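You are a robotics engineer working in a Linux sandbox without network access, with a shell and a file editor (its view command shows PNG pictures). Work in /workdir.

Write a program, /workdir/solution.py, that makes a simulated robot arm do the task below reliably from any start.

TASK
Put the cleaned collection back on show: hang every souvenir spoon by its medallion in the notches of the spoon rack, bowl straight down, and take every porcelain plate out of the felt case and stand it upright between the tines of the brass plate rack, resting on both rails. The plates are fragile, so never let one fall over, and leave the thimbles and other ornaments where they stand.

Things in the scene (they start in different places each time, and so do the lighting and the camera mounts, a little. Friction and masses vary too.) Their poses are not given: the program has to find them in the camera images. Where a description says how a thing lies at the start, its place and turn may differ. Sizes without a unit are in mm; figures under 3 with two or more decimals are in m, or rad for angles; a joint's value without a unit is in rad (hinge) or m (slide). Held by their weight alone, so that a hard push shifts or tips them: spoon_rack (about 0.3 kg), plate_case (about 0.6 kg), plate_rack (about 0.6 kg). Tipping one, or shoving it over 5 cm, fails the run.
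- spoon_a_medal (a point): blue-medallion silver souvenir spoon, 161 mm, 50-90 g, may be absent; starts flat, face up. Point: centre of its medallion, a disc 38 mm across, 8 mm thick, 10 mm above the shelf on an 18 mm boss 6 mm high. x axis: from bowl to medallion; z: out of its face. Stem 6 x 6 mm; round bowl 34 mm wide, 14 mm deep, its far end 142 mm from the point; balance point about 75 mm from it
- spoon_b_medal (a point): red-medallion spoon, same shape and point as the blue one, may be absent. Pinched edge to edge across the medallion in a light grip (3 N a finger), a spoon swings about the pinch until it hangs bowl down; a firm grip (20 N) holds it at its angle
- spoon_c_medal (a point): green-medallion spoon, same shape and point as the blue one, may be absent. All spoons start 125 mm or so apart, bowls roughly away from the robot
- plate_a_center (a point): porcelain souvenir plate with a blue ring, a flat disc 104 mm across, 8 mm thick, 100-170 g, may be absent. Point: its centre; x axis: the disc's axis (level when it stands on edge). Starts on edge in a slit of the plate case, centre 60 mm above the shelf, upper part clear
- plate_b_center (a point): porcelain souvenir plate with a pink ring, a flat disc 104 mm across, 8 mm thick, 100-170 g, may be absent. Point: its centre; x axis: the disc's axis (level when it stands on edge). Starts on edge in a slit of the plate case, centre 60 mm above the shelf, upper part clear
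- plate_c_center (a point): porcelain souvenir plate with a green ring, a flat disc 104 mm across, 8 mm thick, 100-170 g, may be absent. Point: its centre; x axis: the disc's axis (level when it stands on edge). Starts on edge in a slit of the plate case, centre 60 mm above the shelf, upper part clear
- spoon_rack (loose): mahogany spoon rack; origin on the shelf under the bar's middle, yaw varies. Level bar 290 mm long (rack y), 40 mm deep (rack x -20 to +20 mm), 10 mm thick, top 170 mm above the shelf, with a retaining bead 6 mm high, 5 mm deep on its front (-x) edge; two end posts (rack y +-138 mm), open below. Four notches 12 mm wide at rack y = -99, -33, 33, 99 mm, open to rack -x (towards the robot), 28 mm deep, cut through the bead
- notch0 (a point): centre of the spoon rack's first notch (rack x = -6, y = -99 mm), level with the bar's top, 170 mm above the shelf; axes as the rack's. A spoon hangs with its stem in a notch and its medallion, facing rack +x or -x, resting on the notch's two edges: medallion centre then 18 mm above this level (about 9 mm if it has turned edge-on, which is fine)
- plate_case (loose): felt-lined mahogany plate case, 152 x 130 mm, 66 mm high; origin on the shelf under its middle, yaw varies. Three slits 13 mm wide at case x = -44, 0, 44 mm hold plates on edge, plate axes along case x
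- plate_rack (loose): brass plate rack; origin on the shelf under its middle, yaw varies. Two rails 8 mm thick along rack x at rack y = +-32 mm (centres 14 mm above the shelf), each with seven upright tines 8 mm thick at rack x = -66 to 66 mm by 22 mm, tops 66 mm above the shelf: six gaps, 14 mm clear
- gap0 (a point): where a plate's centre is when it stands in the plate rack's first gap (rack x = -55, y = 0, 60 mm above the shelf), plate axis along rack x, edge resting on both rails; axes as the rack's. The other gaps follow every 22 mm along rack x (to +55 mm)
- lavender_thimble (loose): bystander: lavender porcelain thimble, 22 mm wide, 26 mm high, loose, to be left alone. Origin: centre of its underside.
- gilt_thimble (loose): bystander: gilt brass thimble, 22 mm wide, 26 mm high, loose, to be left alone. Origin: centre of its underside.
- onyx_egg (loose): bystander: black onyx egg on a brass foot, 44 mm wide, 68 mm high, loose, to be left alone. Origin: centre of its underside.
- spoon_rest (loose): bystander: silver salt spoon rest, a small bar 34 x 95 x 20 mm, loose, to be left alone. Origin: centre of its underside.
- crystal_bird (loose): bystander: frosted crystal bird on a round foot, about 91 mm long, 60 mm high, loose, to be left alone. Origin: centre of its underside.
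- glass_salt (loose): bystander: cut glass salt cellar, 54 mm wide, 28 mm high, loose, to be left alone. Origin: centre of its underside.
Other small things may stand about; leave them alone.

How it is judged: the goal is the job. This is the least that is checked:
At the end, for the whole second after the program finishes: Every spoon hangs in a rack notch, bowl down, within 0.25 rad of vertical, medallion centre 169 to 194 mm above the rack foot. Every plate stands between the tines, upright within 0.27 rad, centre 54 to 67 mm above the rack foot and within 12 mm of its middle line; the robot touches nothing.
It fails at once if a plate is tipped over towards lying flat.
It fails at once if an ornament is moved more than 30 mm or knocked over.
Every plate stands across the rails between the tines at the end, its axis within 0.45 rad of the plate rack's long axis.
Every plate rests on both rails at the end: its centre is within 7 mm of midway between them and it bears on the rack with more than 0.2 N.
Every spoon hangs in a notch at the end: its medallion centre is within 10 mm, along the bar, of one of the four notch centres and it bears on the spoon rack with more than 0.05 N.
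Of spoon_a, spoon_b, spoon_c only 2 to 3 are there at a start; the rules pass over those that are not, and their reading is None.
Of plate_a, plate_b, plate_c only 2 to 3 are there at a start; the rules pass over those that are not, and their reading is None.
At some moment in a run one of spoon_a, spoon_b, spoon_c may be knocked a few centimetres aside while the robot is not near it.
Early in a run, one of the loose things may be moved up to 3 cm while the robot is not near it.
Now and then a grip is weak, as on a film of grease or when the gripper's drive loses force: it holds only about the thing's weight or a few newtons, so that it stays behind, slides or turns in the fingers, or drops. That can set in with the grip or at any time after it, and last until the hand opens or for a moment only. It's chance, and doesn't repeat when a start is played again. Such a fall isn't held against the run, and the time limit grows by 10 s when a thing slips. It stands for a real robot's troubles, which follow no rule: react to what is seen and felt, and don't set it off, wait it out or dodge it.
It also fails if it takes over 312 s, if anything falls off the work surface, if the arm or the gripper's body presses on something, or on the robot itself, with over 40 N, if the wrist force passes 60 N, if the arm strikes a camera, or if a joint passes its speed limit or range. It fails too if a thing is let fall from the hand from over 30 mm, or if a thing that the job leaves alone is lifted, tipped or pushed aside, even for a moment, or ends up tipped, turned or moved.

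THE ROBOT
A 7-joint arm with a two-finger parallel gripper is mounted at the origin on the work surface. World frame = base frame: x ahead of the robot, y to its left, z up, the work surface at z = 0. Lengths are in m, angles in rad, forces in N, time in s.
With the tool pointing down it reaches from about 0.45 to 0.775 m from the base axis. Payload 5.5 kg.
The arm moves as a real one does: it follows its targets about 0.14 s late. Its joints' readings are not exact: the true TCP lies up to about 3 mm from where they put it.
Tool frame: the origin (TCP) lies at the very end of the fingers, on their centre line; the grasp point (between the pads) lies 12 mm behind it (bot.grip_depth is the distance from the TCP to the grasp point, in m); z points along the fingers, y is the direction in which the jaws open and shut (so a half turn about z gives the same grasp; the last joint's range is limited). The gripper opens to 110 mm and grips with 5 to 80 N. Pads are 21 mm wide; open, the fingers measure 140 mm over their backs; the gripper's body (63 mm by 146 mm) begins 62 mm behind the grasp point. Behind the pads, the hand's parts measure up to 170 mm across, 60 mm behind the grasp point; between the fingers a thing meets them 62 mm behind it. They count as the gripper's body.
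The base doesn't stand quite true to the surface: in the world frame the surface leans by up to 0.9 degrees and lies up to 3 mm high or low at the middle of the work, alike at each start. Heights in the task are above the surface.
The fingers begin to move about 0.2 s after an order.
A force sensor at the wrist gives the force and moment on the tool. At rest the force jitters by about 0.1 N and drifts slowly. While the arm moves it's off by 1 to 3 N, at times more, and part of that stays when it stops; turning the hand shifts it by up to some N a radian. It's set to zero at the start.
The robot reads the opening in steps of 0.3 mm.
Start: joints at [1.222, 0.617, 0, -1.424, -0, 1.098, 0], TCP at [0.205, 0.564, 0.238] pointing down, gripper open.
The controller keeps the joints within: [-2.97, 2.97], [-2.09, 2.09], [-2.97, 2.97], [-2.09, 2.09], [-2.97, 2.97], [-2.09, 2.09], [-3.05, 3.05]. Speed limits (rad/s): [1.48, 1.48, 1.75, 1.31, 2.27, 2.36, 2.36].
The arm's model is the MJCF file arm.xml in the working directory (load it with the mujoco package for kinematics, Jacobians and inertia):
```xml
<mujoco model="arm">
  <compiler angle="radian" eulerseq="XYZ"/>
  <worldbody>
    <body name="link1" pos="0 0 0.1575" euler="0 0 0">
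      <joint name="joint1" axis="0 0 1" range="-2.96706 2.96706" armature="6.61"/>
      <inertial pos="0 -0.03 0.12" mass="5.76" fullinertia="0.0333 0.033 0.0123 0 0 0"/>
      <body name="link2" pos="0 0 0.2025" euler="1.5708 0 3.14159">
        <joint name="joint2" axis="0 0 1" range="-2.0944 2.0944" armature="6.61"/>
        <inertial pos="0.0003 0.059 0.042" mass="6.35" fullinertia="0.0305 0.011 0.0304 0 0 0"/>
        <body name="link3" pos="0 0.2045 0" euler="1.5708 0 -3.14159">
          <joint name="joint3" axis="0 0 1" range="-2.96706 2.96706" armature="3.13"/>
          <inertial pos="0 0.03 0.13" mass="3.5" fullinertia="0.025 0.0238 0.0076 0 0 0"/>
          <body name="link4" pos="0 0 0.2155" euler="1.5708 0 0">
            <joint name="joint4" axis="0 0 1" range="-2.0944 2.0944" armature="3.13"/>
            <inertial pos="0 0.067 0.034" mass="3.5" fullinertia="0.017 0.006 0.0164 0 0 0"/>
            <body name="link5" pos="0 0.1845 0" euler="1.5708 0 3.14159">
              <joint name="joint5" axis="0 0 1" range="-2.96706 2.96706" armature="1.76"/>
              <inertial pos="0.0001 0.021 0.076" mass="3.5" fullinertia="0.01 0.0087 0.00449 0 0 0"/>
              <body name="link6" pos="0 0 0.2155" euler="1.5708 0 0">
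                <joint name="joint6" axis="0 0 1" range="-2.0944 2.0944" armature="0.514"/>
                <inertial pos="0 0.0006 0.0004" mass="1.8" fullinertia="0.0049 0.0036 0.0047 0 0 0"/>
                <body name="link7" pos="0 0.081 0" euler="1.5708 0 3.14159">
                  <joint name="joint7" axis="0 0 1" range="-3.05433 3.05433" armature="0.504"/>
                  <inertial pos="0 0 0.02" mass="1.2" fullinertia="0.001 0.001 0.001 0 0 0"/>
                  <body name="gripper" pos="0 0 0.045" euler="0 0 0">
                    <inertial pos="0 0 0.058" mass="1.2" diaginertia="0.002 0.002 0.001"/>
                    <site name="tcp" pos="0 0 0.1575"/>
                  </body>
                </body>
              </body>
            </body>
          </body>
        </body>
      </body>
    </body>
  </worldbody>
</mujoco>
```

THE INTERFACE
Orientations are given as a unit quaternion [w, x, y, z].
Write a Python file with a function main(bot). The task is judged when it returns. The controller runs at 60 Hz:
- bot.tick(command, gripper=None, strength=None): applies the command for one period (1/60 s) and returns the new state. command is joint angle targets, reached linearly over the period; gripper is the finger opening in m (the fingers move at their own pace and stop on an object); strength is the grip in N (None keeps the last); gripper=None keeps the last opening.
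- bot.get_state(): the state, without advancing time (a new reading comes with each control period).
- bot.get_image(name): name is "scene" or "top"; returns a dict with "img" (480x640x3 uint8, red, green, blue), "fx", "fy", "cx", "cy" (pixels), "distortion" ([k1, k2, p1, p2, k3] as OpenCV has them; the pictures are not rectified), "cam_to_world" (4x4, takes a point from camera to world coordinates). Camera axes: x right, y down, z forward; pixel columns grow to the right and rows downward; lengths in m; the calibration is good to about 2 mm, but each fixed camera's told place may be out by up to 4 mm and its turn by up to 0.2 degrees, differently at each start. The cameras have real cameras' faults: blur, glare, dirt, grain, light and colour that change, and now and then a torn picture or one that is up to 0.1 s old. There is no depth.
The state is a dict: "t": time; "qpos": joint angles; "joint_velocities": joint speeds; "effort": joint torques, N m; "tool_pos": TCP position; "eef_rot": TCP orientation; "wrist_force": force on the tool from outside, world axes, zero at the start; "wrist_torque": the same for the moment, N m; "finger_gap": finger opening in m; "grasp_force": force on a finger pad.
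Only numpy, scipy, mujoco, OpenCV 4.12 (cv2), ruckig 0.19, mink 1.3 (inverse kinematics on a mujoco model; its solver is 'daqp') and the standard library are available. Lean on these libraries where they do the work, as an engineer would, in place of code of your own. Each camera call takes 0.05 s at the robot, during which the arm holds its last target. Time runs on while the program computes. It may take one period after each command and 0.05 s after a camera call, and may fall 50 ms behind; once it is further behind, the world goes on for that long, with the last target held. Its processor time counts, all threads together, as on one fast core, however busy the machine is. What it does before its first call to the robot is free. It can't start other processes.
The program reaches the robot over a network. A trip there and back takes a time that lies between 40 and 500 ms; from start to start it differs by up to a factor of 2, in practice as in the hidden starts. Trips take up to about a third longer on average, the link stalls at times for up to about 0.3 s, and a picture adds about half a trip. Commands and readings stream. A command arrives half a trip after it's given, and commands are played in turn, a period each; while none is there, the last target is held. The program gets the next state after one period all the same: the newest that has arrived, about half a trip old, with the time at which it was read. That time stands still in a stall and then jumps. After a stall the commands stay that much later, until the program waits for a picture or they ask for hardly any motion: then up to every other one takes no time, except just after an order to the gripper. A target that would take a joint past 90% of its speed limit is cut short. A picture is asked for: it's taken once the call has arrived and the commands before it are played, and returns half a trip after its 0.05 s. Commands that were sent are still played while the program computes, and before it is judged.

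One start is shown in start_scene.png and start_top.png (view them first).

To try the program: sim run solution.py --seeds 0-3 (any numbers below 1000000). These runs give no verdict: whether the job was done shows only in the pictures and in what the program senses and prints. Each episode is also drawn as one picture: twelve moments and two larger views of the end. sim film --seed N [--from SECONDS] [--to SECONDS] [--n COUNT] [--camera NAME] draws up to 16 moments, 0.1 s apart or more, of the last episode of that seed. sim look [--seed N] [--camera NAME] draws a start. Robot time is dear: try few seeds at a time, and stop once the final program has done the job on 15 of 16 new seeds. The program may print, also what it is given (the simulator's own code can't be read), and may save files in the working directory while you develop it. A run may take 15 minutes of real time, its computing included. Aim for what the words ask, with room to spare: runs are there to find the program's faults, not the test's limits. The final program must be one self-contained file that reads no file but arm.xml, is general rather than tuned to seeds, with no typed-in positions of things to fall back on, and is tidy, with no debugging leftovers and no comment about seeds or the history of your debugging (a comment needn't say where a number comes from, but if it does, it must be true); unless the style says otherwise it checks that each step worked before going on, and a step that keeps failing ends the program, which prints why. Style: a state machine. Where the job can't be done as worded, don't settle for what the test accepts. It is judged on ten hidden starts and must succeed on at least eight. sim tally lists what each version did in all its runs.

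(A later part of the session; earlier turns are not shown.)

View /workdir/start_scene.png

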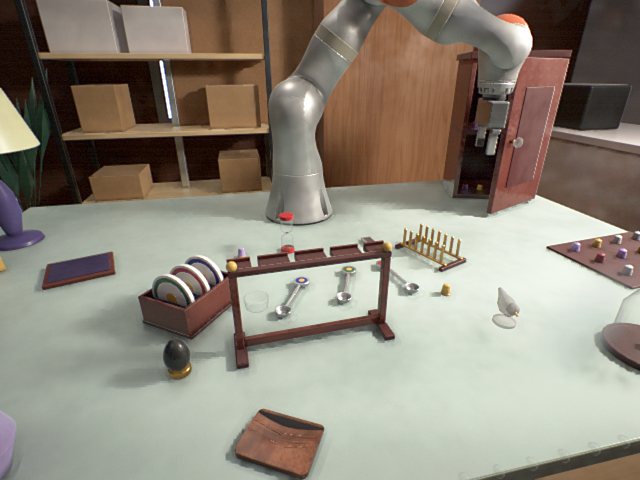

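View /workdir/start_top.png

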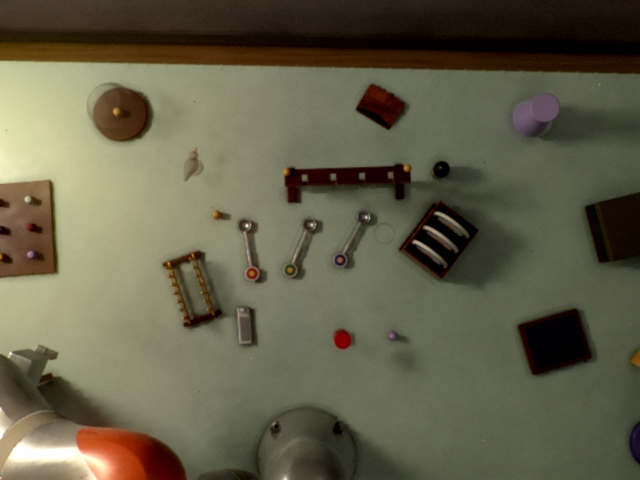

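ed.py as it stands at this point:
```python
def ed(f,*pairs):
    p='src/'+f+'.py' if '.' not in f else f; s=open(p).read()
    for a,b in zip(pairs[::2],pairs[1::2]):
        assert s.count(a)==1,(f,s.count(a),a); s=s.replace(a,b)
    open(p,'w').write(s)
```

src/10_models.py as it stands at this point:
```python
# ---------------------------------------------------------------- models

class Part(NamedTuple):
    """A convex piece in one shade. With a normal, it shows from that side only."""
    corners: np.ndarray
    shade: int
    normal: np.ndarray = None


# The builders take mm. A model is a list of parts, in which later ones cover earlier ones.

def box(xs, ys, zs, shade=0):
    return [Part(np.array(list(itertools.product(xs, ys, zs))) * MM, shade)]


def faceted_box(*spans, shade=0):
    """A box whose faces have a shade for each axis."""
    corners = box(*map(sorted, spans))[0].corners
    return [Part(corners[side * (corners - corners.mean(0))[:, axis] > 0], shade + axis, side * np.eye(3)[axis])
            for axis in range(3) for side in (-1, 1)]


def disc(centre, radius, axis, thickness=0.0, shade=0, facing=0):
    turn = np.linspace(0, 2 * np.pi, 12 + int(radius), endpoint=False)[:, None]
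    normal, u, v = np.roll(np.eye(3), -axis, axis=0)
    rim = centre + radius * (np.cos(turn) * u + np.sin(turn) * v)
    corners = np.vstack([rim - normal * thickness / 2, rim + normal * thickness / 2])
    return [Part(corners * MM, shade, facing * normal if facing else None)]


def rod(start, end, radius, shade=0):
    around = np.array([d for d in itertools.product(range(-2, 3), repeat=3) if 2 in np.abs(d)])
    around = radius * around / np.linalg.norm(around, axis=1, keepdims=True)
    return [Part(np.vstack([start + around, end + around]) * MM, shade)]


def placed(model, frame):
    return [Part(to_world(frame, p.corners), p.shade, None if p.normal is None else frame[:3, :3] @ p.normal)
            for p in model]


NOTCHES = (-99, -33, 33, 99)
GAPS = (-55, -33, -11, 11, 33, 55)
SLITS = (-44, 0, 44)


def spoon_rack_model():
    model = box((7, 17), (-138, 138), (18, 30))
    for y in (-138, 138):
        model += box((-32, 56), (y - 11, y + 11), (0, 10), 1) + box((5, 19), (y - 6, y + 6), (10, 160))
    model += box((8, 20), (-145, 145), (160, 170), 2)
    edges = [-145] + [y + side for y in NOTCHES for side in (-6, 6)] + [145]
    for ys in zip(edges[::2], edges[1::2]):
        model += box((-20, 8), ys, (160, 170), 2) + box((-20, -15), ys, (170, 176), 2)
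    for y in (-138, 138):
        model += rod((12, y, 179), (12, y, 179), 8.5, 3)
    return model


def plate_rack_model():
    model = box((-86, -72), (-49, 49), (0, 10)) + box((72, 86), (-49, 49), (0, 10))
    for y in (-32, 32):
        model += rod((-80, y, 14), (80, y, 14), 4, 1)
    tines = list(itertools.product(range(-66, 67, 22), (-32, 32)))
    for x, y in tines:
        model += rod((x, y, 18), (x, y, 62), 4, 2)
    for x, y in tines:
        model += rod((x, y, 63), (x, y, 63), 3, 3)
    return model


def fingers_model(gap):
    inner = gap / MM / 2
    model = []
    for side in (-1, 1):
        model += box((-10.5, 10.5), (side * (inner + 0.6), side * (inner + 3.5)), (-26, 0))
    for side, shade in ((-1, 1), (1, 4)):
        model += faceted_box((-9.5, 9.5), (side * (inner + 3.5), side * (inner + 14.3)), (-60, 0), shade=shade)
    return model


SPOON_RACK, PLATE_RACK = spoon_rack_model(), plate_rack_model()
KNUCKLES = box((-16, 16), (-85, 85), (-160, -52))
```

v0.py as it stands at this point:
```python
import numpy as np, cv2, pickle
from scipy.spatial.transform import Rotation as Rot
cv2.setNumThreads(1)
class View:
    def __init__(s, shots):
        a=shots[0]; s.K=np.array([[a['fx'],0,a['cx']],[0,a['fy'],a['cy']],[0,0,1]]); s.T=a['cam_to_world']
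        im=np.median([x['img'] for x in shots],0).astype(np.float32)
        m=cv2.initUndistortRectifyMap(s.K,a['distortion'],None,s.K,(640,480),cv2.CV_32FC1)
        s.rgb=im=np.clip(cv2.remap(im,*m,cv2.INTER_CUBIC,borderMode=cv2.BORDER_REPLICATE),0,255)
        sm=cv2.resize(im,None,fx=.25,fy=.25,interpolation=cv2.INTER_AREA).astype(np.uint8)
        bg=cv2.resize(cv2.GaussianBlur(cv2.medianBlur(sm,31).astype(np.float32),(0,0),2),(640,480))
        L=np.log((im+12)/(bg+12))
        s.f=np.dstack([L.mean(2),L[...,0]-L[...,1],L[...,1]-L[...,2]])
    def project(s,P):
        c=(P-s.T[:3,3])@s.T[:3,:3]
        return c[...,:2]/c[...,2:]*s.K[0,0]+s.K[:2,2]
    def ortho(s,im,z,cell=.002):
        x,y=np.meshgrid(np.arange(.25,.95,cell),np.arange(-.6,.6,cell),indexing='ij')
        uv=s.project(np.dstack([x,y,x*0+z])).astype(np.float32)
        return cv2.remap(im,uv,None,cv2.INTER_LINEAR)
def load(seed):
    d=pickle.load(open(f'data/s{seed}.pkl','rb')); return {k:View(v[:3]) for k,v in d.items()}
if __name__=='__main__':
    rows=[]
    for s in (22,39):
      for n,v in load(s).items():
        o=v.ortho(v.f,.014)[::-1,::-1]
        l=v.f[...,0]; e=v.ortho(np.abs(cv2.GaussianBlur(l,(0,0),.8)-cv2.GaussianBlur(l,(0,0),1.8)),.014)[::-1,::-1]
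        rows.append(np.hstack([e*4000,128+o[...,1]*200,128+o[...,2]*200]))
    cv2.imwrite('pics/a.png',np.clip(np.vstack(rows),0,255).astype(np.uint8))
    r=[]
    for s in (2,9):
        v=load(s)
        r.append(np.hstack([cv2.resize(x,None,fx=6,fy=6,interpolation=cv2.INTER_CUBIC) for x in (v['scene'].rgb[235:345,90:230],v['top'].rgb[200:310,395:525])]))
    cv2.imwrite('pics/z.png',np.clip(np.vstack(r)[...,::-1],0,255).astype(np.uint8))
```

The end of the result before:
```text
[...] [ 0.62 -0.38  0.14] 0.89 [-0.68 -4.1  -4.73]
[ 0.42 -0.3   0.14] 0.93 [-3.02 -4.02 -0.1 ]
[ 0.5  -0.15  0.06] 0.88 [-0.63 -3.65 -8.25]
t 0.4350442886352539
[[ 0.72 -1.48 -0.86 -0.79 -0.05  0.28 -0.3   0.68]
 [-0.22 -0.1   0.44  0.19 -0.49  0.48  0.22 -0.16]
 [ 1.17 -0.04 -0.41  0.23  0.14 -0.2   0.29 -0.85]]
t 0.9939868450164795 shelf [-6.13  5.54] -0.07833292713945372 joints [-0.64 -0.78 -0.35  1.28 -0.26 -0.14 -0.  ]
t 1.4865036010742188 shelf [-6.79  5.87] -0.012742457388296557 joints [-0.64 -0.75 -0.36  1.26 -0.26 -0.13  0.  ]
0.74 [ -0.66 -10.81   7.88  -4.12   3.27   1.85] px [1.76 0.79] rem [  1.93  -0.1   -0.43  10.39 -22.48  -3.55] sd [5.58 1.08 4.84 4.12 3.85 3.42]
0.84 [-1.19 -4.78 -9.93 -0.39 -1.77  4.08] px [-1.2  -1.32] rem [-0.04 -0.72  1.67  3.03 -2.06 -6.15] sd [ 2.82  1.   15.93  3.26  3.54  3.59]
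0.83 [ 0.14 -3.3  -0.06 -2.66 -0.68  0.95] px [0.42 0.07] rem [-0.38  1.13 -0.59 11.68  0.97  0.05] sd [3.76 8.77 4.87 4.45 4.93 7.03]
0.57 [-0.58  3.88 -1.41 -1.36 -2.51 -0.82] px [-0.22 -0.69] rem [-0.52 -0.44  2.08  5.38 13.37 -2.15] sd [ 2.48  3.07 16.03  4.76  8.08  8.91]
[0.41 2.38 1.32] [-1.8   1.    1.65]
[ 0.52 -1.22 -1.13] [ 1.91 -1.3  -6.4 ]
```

```bash
cd /workdir; python - <<'E'
from ed import ed
ed('10_models','def fingers_model','''def plate_model(lowest=-52):
    """A plate with its axis along x, cut off below the height `lowest`."""
    model = disc((0, 0, 0), 52, 0, 8, shade=4)
    for side in (-1, 1):
        for radius, shade in ((52, 5), (47, 6), (37, 5), (12, 7)):
            model += disc((4 * side, 0, 0), radius, 0, shade=shade, facing=side)
    return [part._replace(corners=np.maximum(part.corners, (-1, -1, lowest * MM))) for part in model]


def case_model(slits):
    model = faceted_box((-76, 76), (-65, 65), (0, 66)) + box((-70, 70), (-59, 59), (66, 66), 3)
    for x in slits:
        model += placed(PLATE_TOP, pose(x * MM, 0, PLATE_HEIGHT))
    return model


def fingers_model''','''KNUCKLES =''','''PLATE, PLATE_TOP = plate_model(), plate_model(lowest=4)
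MEDALLION = (disc((0, 0, -7), 9, 2, 6) + disc((0, 0, 0), 19, 2, 8) + disc((0, 0, 4), 19, 2, shade=1, facing=1)
             + disc((0, 0, 4.5), 15, 2, shade=2, facing=1) + disc((0, 0, 5), 7, 2, shade=3, facing=1))
BOWL = [Part(np.vstack([disc((-125, 0, z), r, 2)[0].corners for z, r in ((4, 17), (-4, 14), (-10, 5))]), 5)]
SPOON = BOWL + box((-108, -18), (-3, 3), (-3, 3), 4) + MEDALLION
KNUCKLES =''','SLITS = (-44, 0, 44)\n','''SLITS = (-44, 0, 44)
PLATE_HEIGHT = 60 * MM     # of a plate's centre, in the case and in the rack alike
LYING_HEIGHT = 10 * MM     # of a medallion's centre
HUNG_HEIGHT = 188 * MM
HUNG_DEPTH = -4 * MM       # rack x of a hung medallion, between the bead and the notch's end
''')
E
cat > src/40_survey.py <<'E'
# ---------------------------------------------------------------- finding things

def shelf_grid(shelf, height, cell):
    """World points of a map of the shelf ahead of the robot, at a height above it."""
    x, y = np.meshgrid(np.arange(0.22, 0.98, cell), np.arange(-0.66, 0.66, cell), indexing="ij")
    return to_world(shelf, np.dstack([x, y, np.full_like(x, height)]))


def match(chart, grid, paint, radius, yaws):
    """Best (score, x, y, yaw) in a map for the pattern `paint(x, y)`, with x, y and radius in mm."""
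    cell = np.linalg.norm(grid[1, 0] - grid[0, 0]) / MM
    half = int(radius / cell)
    a, b = np.mgrid[-half:half + 1, -half:half + 1] * cell
    found = []
    for yaw in yaws:
        pattern = np.dstack(paint(a * np.cos(yaw) + b * np.sin(yaw), b * np.cos(yaw) - a * np.sin(yaw)))
        scores = cv2.matchTemplate(chart, pattern.astype(np.float32), cv2.TM_CCOEFF_NORMED)
        _, score, _, (column, row) = cv2.minMaxLoc(scores)
        found.append((score, *grid[row + half, column + half, :2], yaw))
    return max(found)


def within(values, low, high):
    return (np.abs(values) >= low) & (np.abs(values) < high)


def paint_spoon_rack(x, y):
    return [within(x, 0, 20) & within(y, 0, 145)]


def paint_plate_rack(x, y):
    rails = within(x, 0, 80) & within(y, 27, 37)
    return [np.where(rails, 0.6, within(x, 72, 86) & within(y, 0, 49)), rails]


def paint_case(x, y):
    body, felt = within(x, 0, 76) & within(y, 0, 67), within(x, 0, 68) & within(y, 0, 56)
    plates = (within(x, 0, 6) | within(x, 38, 50)) & within(y, 0, 48)
    return [0.7 * plates - body, body - 0.7 * felt]


class Fixture(NamedTuple):
    """How to look for a rack or the case in the top view, and the model to fit once it is found."""
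    model: list
    paint: object
    channels: list
    height: float
    radius: float
    yaws: np.ndarray


FIXTURES = {
    "spoon rack": Fixture(SPOON_RACK, paint_spoon_rack, [RED], 170 * MM, 160, np.arange(-0.8, 0.8, 0.05)),
    "plate rack": Fixture(PLATE_RACK, paint_plate_rack, [RED, YELLOW], 14 * MM, 105, np.arange(-1.0, 2.14, 0.08)),
    "case": Fixture(case_model(SLITS), paint_case, [LIGHT, RED], 70 * MM, 105, np.arange(-2.0, 1.14, 0.1)),
}
RINGS = {"blue": (-0.6, 0.1, -0.6), "red": (-0.4, 1.0, 0.25), "green": (-0.6, -0.15, 0.5)}   # as tints
GOLD, SILVER = (-0.1, 0.45, 0.65), (0.0, 0.1, -0.05)


class Spoon(NamedTuple):
    """A spoon on the shelf. Its frame is at the medallion's centre, with x towards the bowl and z up."""
    colour: str
    frame: np.ndarray
    face_up: bool = True

    @property
    def model(self):
        return placed(SPOON, self.frame @ pose(yaw=np.pi, roll=0 if self.face_up else np.pi))


def detail(view):
    """Fine contrast, which things have and soft shadows lack."""
    light = view.tint[..., LIGHT]
    return blur(np.abs(blur(light, 0.8) - blur(light, 1.6)), 0.7)


@dataclass
class Scene:
    """What is known about the shelf and the things on it."""
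    shelf: np.ndarray = field(default_factory=pose)
    places: dict = field(default_factory=dict)    # (x, y, yaw) of each fixture
    cased: dict = field(default_factory=dict)     # for each slit with a plate, the case x of the plate's top
    racked: set = field(default_factory=set)      # gaps with a plate
    hung: dict = field(default_factory=dict)      # colour of the spoon in each notch that has one
    spoons: list = field(default_factory=list)    # those lying on the shelf
    clutter: np.ndarray = field(default_factory=lambda: np.zeros((0, 3)))   # points on everything else

    def frame(self, name):
        return on_shelf(self.shelf, *self.places[name])

    def notch(self, y):
        """Frame at the centre of a hung medallion, with the rack's axes."""
        return self.frame("spoon rack") @ pose(HUNG_DEPTH, y * MM, HUNG_HEIGHT)

    def gap(self, x):
        return self.frame("plate rack") @ pose(x * MM, 0, PLATE_HEIGHT)

    def model(self, name):
        return case_model(sorted(self.cased)) if name == "case" else FIXTURES[name].model

    def on_show(self):
        models = [placed(SPOON, self.notch(y) @ pose(pitch=-np.pi / 2)) for y in self.hung]
        return sum(models + [placed(PLATE, self.gap(x)) for x in self.racked], [])

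    def standing(self, but=None):
        """Model of everything tall enough to hide something."""
        return sum((placed(self.model(name), self.frame(name)) for name in self.places if name != but),
                   self.on_show())

    def find_fixture(self, name, views):
        """Locate a fixture. The first view is the top one, here and below."""
        top, fixture = views[0], FIXTURES[name]
        grid, yaws = shelf_grid(self.shelf, fixture.height, 3 * MM), fixture.yaws
        known = name in self.places
        if known:
            *centre, yaw = self.places[name]
            rows, columns = np.nonzero(np.linalg.norm(grid[..., :2] - centre, axis=2) < (fixture.radius + 60) * MM)
            grid = grid[rows.min():rows.max(), columns.min():columns.max()]
            yaws = yaw + np.linspace(-0.35, 0.35, 15)
        chart = top.sample(top.tint[..., fixture.channels].clip(-1.0, 0.4), grid)
        score, *place = match(chart, grid, fixture.paint, fixture.radius, yaws)
        model = self.model(name) if known else fixture.model
        occluders = self.on_show() if name == "spoon rack" else self.standing(but=name)
        for count in range(1, len(views) + 1):
            place, quality = fit(views[:count], lambda v: placed(model, on_shelf(self.shelf, *v)), place,
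                                 (1 * MM, 1 * MM, 0.008), occluders, rounds=6)
        if score < 0.3 and quality < 0.3:
            raise StepFailed(f"cannot find the {name}")
        self.places[name] = place

    def find_cased_plates(self, top):
        """Look for a white rim against the felt over each slit."""
        self.cased = {}
        across, turn = np.meshgrid(np.arange(-16.0, 17), np.linspace(-0.6, 0.6, 15), indexing="ij")
        for x in SLITS:
            rim = np.dstack([x + across, 52 * np.sin(turn), 60 + 52 * np.cos(turn)]) * MM
            light = np.median(top.sample(blur(top.colour[..., LIGHT], 0.8), to_world(self.frame("case"), rim)), 1)
            peak = 7 + light[7:-7].argmax()
            if light[peak] - max(light[:peak].min(), light[peak:].min()) > 0.17:
                self.cased[x] = x + across[peak, 0]

    def find_spoons(self, views, expected):
        """Find the lying spoons; one of the `expected` colours that shows nowhere may lie face down."""
        occluders = self.standing()
        grid = shelf_grid(self.shelf, 14 * MM, 2 * MM)
        chart = np.zeros(grid.shape[:2] + (4,), np.float32)
        for view in views[::-1]:    # the top view, and the other where that is blocked
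            clear = view.sample(~view.camera.mask(occluders, 1), grid) > 0.9
            chart[clear] = view.sample(np.dstack([view.tint, detail(view)]), grid)[clear]
        tint = chart[..., :3] * np.float32([0.5, 1, 1])
        metal = (chart[..., 3] / 0.06).clip(0, 1) + (chart[..., RED] / 0.12).clip(0, 1)
        self.spoons = []

        def add(colour, face_up, place):
            def spoon(values):
                return Spoon(colour, on_shelf(self.shelf, *values) @ pose(z=LYING_HEIGHT), face_up)
            self.spoons.append(spoon(fit(views, lambda v: spoon(v).model, place, (MM, MM, 0.01), occluders, 5)[0]))

        distance = 2 * np.hypot(*np.mgrid[-11:12, -11:12])[..., None]
        for colour in sorted(set(RINGS) - set(self.hung.values())):
            pattern = np.select([distance < 7, distance < 15, distance < 19], [GOLD, RINGS[colour], SILVER])
            pattern = blur((pattern * (0.5, 1, 1)).astype(np.float32), 1.0)
            scores = np.pad(cv2.matchTemplate(tint - blur(tint, 4), pattern - blur(pattern, 4),
                                              cv2.TM_CCOEFF_NORMED), 11) * (blur(metal, 3) > 0.25)
            _, score, _, (column, row) = cv2.minMaxLoc(scores)
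            self.dbg[colour] = round(score, 2)
            if score > 0.55:
                add(colour, True, (*grid[row, column, :2], stem_direction(metal, row, column)))

    def find_clutter(self, views):
        """Mark whatever else stands on the shelf."""
        top = views[0]
        known = sum((spoon.model for spoon in self.spoons), self.standing())
        grid = shelf_grid(self.shelf, 20 * MM, 2 * MM)
        free = top.sample(~top.camera.mask(known, 4), grid) > 0.9
        tint = top.sample(blur(top.tint, 0.8) - blur(top.tint.clip(-0.15, 0.15), 10), grid)
        sharp = top.sample(detail(top), grid)
        marked = free & ((np.abs(tint[..., RED]) > 0.09) | (np.abs(tint[..., YELLOW]) > 0.2) | (sharp > 0.07))
        marked = cv2.morphologyEx(marked.astype(np.uint8), cv2.MORPH_OPEN, np.ones((4, 4), np.uint8))
        # The glass salt cellar shows only as a faint ring.
        rim = shelf_grid(self.shelf, 28 * MM, 2 * MM)
        distance = 2 * np.hypot(*np.mgrid[-18:19, -18:19])
        ring = np.exp(-((distance - 27) / 3.5) ** 2).astype(np.float32)
        scores = 0
        for view in views:
            faint = detail(view)
            level = np.median(view.sample(faint, rim))
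            faint = np.where(view.camera.mask(known), 1.5, (faint / level).clip(0, 4))
            scores += np.pad(cv2.matchTemplate(view.sample(faint, rim), ring, cv2.TM_CCOEFF_NORMED), 18)
        scores *= free & (blur(marked.astype(np.float32), 8) < 0.15)
        self.dbg['salt'] = round(float(scores.max()), 2)
        cv2.circle(marked, cv2.minMaxLoc(scores)[3], 14, 1, -1)
        marked[1::2], marked[:, 1::2] = 0, 0
        onyx = (marked > 0) & (top.sample(top.tint[..., LIGHT], grid) < -1.0)
        self.clutter = np.vstack([grid[marked > 0] + (0, 0, z * MM) for z in (-10, 5, 20)]
                                 + [grid[onyx] + (0, 0, z * MM) for z in (35, 50)])


def stem_direction(metal, row, column):
    """Yaw from a medallion, at a cell of a 2 mm map, along which a stem leads to a bowl."""
    polar = cv2.warpPolar(metal, (80, 360), (column, row), 80, cv2.INTER_LINEAR + cv2.WARP_FILL_OUTLIERS)
    score = np.zeros(360)
    for cells in range(12, 70):
        aside = round(np.degrees((7 if cells < 52 else 13) / cells))
        along = polar[:, cells]
        score += along - (np.roll(along, aside) + np.roll(along, -aside)) / 2
    return wrap(np.pi / 2 - np.radians(sum(np.roll(score, k) for k in range(-2, 3)).argmax()))


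E
cat > sv.py <<'E'
import glob,pickle,time,sys
for f in sorted(glob.glob('src/*.py')): exec(open(f).read())
cv2.setNumThreads(1)
np.set_printoptions(linewidth=200,suppress=True,precision=3)
def overlay(sc,v):
    im=np.clip((v.colour@np.linalg.inv(OPPONENT))*150,0,255).astype(np.uint8);im=cv2.resize(im,None,fx=2,fy=2,interpolation=cv2.INTER_CUBIC)
    for m in [sc.standing()]+[s.model for s in sc.spoons]:
        cv2.drawContours(im,cv2.findContours(v.camera.draw(m,np.zeros(2),(640,480),2),1,1)[0],-1,(0,255,255))
    for p in v.camera.project(sc.clutter[(sc.clutter[:,2]<.032)&(sc.clutter[:,2]>.017)]): cv2.circle(im,tuple(np.int32(p*2+1)),1,(255,0,255),-1)
    return im[...,::-1]
def survey(seed):
    d=pickle.load(open(f'data/s{seed}.pkl','rb'));V=[View(Camera(d[n][0]),[x['img'] for x in d[n][:3]]) for n in('top','scene')]
    sc=Scene();sc.dbg={};sc.shelf=pose(z=.003,pitch=.006,roll=.006);T=[time.time()]
    for n in FIXTURES: sc.find_fixture(n,V[:1])
    sc.find_cased_plates(V[0]);T+=[time.time()]
    th=[(sc.places[n],[g for g in(Sighting(v,sc.model(n),sc.frame(n),sc.standing(n) if n!='spoon rack' else ()) for v in V) if g.quality>.35]) for n in FIXTURES]
    sc.shelf=adjust([v.camera for v in V],Kinematics(),[],th);T+=[time.time()]
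    for n in FIXTURES: sc.find_fixture(n,V)
    sc.find_cased_plates(V[0]);T+=[time.time()];sc.find_spoons(V,set());T+=[time.time()];sc.find_clutter(V);T+=[time.time()]
    print(seed,np.diff(T).round(1),[int(x) for x in sc.cased.values()],sc.dbg,flush=True)
    pickle.dump(sc,open(f'data/sc{seed}.pkl','wb'))
    return sc,V
def go(seed):
    sc,V=survey(seed);im=cv2.resize(overlay(sc,V[0])[250:720,170:1090],None,fx=.65,fy=.65,interpolation=cv2.INTER_AREA);cv2.putText(im,str(seed),(5,20),0,.7,(0,255,255),2);return im
if __name__=='__main__':
    from multiprocessing import Pool
    r=Pool(4).map(go,range(48))
    for p in range(3):
        ims=(r+r)[p*18:p*18+18]
        cv2.imwrite(f'pics/m{p}.png',np.vstack([np.hstack(ims[i:i+3]) for i in range(0,18 if p<2 else 12,3)]))
E
export OMP_NUM_THREADS=1 OPENBLAS_NUM_THREADS=1;python sv.py | sort -n
```

View /workdir/pics/m0.png

View /workdir/pics/m1.png

```text
0 [1.  0.9 0.6 0.3 0.1] [-44, 0, 42] {'blue': 0.76, 'green': 0.75, 'red': 0.77, 'salt': 0.81}
1 [0.9 1.  0.7 0.3 0.1] [-44, -1, 44] {'blue': 0.83, 'green': 0.73, 'red': 0.51, 'salt': 1.12}
2 [0.9 1.  0.7 0.3 0.1] [] {'blue': 0.37, 'green': 0.77, 'red': 0.81, 'salt': 0.91}
3 [1.2 1.4 0.6 0.3 0.1] [-44, 0, 43] {'blue': 0.82, 'green': 0.68, 'red': 0.52, 'salt': 1.02}
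4 [1.  1.1 0.8 0.3 0.1] [-45, 0, 43] {'blue': 0.76, 'green': 0.66, 'red': 0.71, 'salt': 1.04}
5 [1.  0.8 0.6 0.3 0.1] [-44, 0, 44] {'blue': 0.84, 'green': 0.71, 'red': 0.81, 'salt': 1.0}
6 [0.9 0.8 0.6 0.3 0.1] [-46, -2, 45] {'blue': 0.79, 'green': 0.73, 'red': 0.79, 'salt': 0.86}
7 [0.9 0.7 0.6 0.3 0.1] [-45, 0, 43] {'blue': 0.44, 'green': 0.69, 'red': 0.76, 'salt': 0.98}
8 [0.9 1.  0.6 0.4 0.1] [-44, 0, 43] {'blue': 0.82, 'green': 0.69, 'red': 0.8, 'salt': 0.65}
9 [0.8 1.3 0.6 0.3 0.1] [-44, -1, 43] {'blue': 0.78, 'green': 0.75, 'red': 0.85, 'salt': 1.23}
10 [0.9 1.1 0.6 0.3 0.1] [-45, 0, 44] {'blue': 0.82, 'green': 0.76, 'red': 0.82, 'salt': 1.01}
11 [0.8 0.9 0.6 0.2 0.1] [-44, -2, 43] {'blue': 0.4, 'green': 0.68, 'red': 0.83, 'salt': 0.54}
12 [0.9 0.7 0.4 0.3 0.1] [] {'blue': 0.86, 'green': 0.76, 'red': 0.78, 'salt': 1.16}
13 [0.9 1.2 0.7 0.3 0.1] [-44, 0, 44] {'blue': 0.76, 'green': 0.51, 'red': 0.81, 'salt': 0.99}
14 [1.  1.2 0.6 0.3 0.1] [-44, 1, 43] {'blue': 0.82, 'green': 0.78, 'red': 0.73, 'salt': 0.77}
15 [1.  1.2 0.7 0.3 0.1] [-44, -1, 44] {'blue': 0.43, 'green': 0.69, 'red': 0.79, 'salt': 0.92}
16 [1.  1.  0.7 0.3 0.1] [-45, 0, 45] {'blue': 0.83, 'green': 0.68, 'red': 0.74, 'salt': 0.6}
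17 [0.8 1.4 0.5 0.3 0.1] [-45, 1, 44] {'blue': 0.84, 'green': 0.74, 'red': 0.81, 'salt': 0.91}
18 [0.8 1.1 0.6 0.3 0.1] [-43, 0, 43] {'blue': 0.8, 'green': 0.74, 'red': 0.81, 'salt': 1.1}
19 [0.9 1.1 0.6 0.3 0.1] [-45, -1, 42] {'blue': 0.71, 'green': 0.71, 'red': 0.47, 'salt': 1.11}
20 [0.8 0.9 0.5 0.3 0.1] [-45, 0, 44] {'blue': 0.84, 'green': 0.76, 'red': 0.78, 'salt': 0.83}
21 [1.  1.3 0.6 0.3 0.1] [-44, -1, 43] {'blue': 0.73, 'green': 0.68, 'red': 0.74, 'salt': 0.99}
22 [0.9 1.  0.6 0.3 0.1] [-44, 0, 44] {'blue': 0.79, 'green': 0.76, 'red': 0.81, 'salt': 1.06}
23 [1.1 1.1 0.7 0.3 0.1] [-46, -1, 43] {'blue': 0.78, 'green': 0.61, 'red': 0.79, 'salt': 1.2}
24 [0.8 0.7 0.4 0.3 0.1] [] {'blue': 0.71, 'green': 0.52, 'red': 0.81, 'salt': 0.93}
25 [0.9 1.8 0.9 0.4 0.1] [-44, 1, 44] {'blue': 0.78, 'green': 0.72, 'red': 0.78, 'salt': 0.5}
26 [0.8 0.7 0.5 0.2 0.1] [] {'blue': 0.8, 'green': 0.81, 'red': 0.49, 'salt': 0.52}
27 [0.9 1.2 0.8 0.3 0.1] [-44, 0, 43] {'blue': 0.84, 'green': 0.7, 'red': 0.81, 'salt': 0.99}
28 [0.9 0.9 0.6 0.2 0.1] [-43, 0, 44] {'blue': 0.85, 'green': 0.45, 'red': 0.82, 'salt': 0.93}
29 [0.8 1.  0.5 0.3 0.1] [-44, 0, 44] {'blue': 0.45, 'green': 0.71, 'red': 0.76, 'salt': 1.03}
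30 [1.  1.1 0.6 0.3 0.1] [-43, 0, 43] {'blue': 0.82, 'green': 0.73, 'red': 0.78, 'salt': 0.53}
31 [0.8 0.7 0.4 0.3 0.1] [] {'blue': 0.44, 'green': 0.67, 'red': 0.77, 'salt': 1.21}
32 [0.9 1.3 0.6 0.3 0.1] [-44, -1, 44] {'blue': 0.81, 'green': 0.4, 'red': 0.84, 'salt': 0.61}
33 [0.8 0.9 0.6 0.3 0.1] [-45, 0, 43] {'blue': 0.79, 'green': 0.73, 'red': 0.77, 'salt': 0.82}
34 [0.9 0.9 0.6 0.3 0.1] [-44, -1, 43] {'blue': 0.72, 'green': 0.73, 'red': 0.79, 'salt': 0.53}
35 [0.8 0.9 0.6 0.3 0.1] [-43, -2, 43] {'blue': 0.78, 'green': 0.74, 'red': 0.8, 'salt': 0.84}
36 [0.8 0.9 0.7 0.3 0.1] [-44, -1, 45] {'blue': 0.83, 'green': 0.72, 'red': 0.81, 'salt': 0.87}
37 [0.8 0.8 0.6 0.3 0.1] [-44, 0, 44] {'blue': 0.48, 'green': 0.71, 'red': 0.83, 'salt': 0.6}
38 [0.8 1.  0.6 0.2 0.1] [-44, -1, 44] {'blue': 0.86, 'green': 0.75, 'red': 0.44, 'salt': 1.19}
39 [0.8 0.9 0.6 0.3 0.1] [-46, -1, 43] {'blue': 0.77, 'green': 0.75, 'red': 0.53, 'salt': 1.03}
40 [0.9 1.2 0.6 0.3 0.1] [-44, -1, 44] {'blue': 0.77, 'green': 0.74, 'red': 0.76, 'salt': 1.09}
41 [0.8 0.8 0.6 0.2 0.1] [-45, 1, 43] {'blue': 0.62, 'green': 0.72, 'red': 0.49, 'salt': 0.94}
42 [0.8 0.9 0.6 0.3 0.1] [-44, 0, 44] {'blue': 0.79, 'green': 0.69, 'red': 0.84, 'salt': 0.7}
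43 [0.8 0.8 0.7 0.4 0.1] [-45, 0, 43] {'blue': 0.72, 'green': 0.47, 'red': 0.83, 'salt': 1.03}
44 [0.8 1.  0.6 0.3 0.1] [-43, -1, 44] {'blue': 0.74, 'green': 0.76, 'red': 0.52, 'salt': 0.71}
45 [0.8 1.  0.7 0.3 0.1] [-44, 0, 42] {'blue': 0.84, 'green': 0.74, 'red': 0.78, 'salt': 0.67}
46 [0.8 0.9 0.7 0.3 0.1] [-44, -2, 42] {'blue': 0.87, 'green': 0.78, 'red': 0.8, 'salt': 0.83}
47 [0.8 1.1 0.7 0.3 0.1] [-45, -2, 44] {'blue': 0.84, 'green': 0.8, 'red': 0.82, 'salt': 0.87}
```

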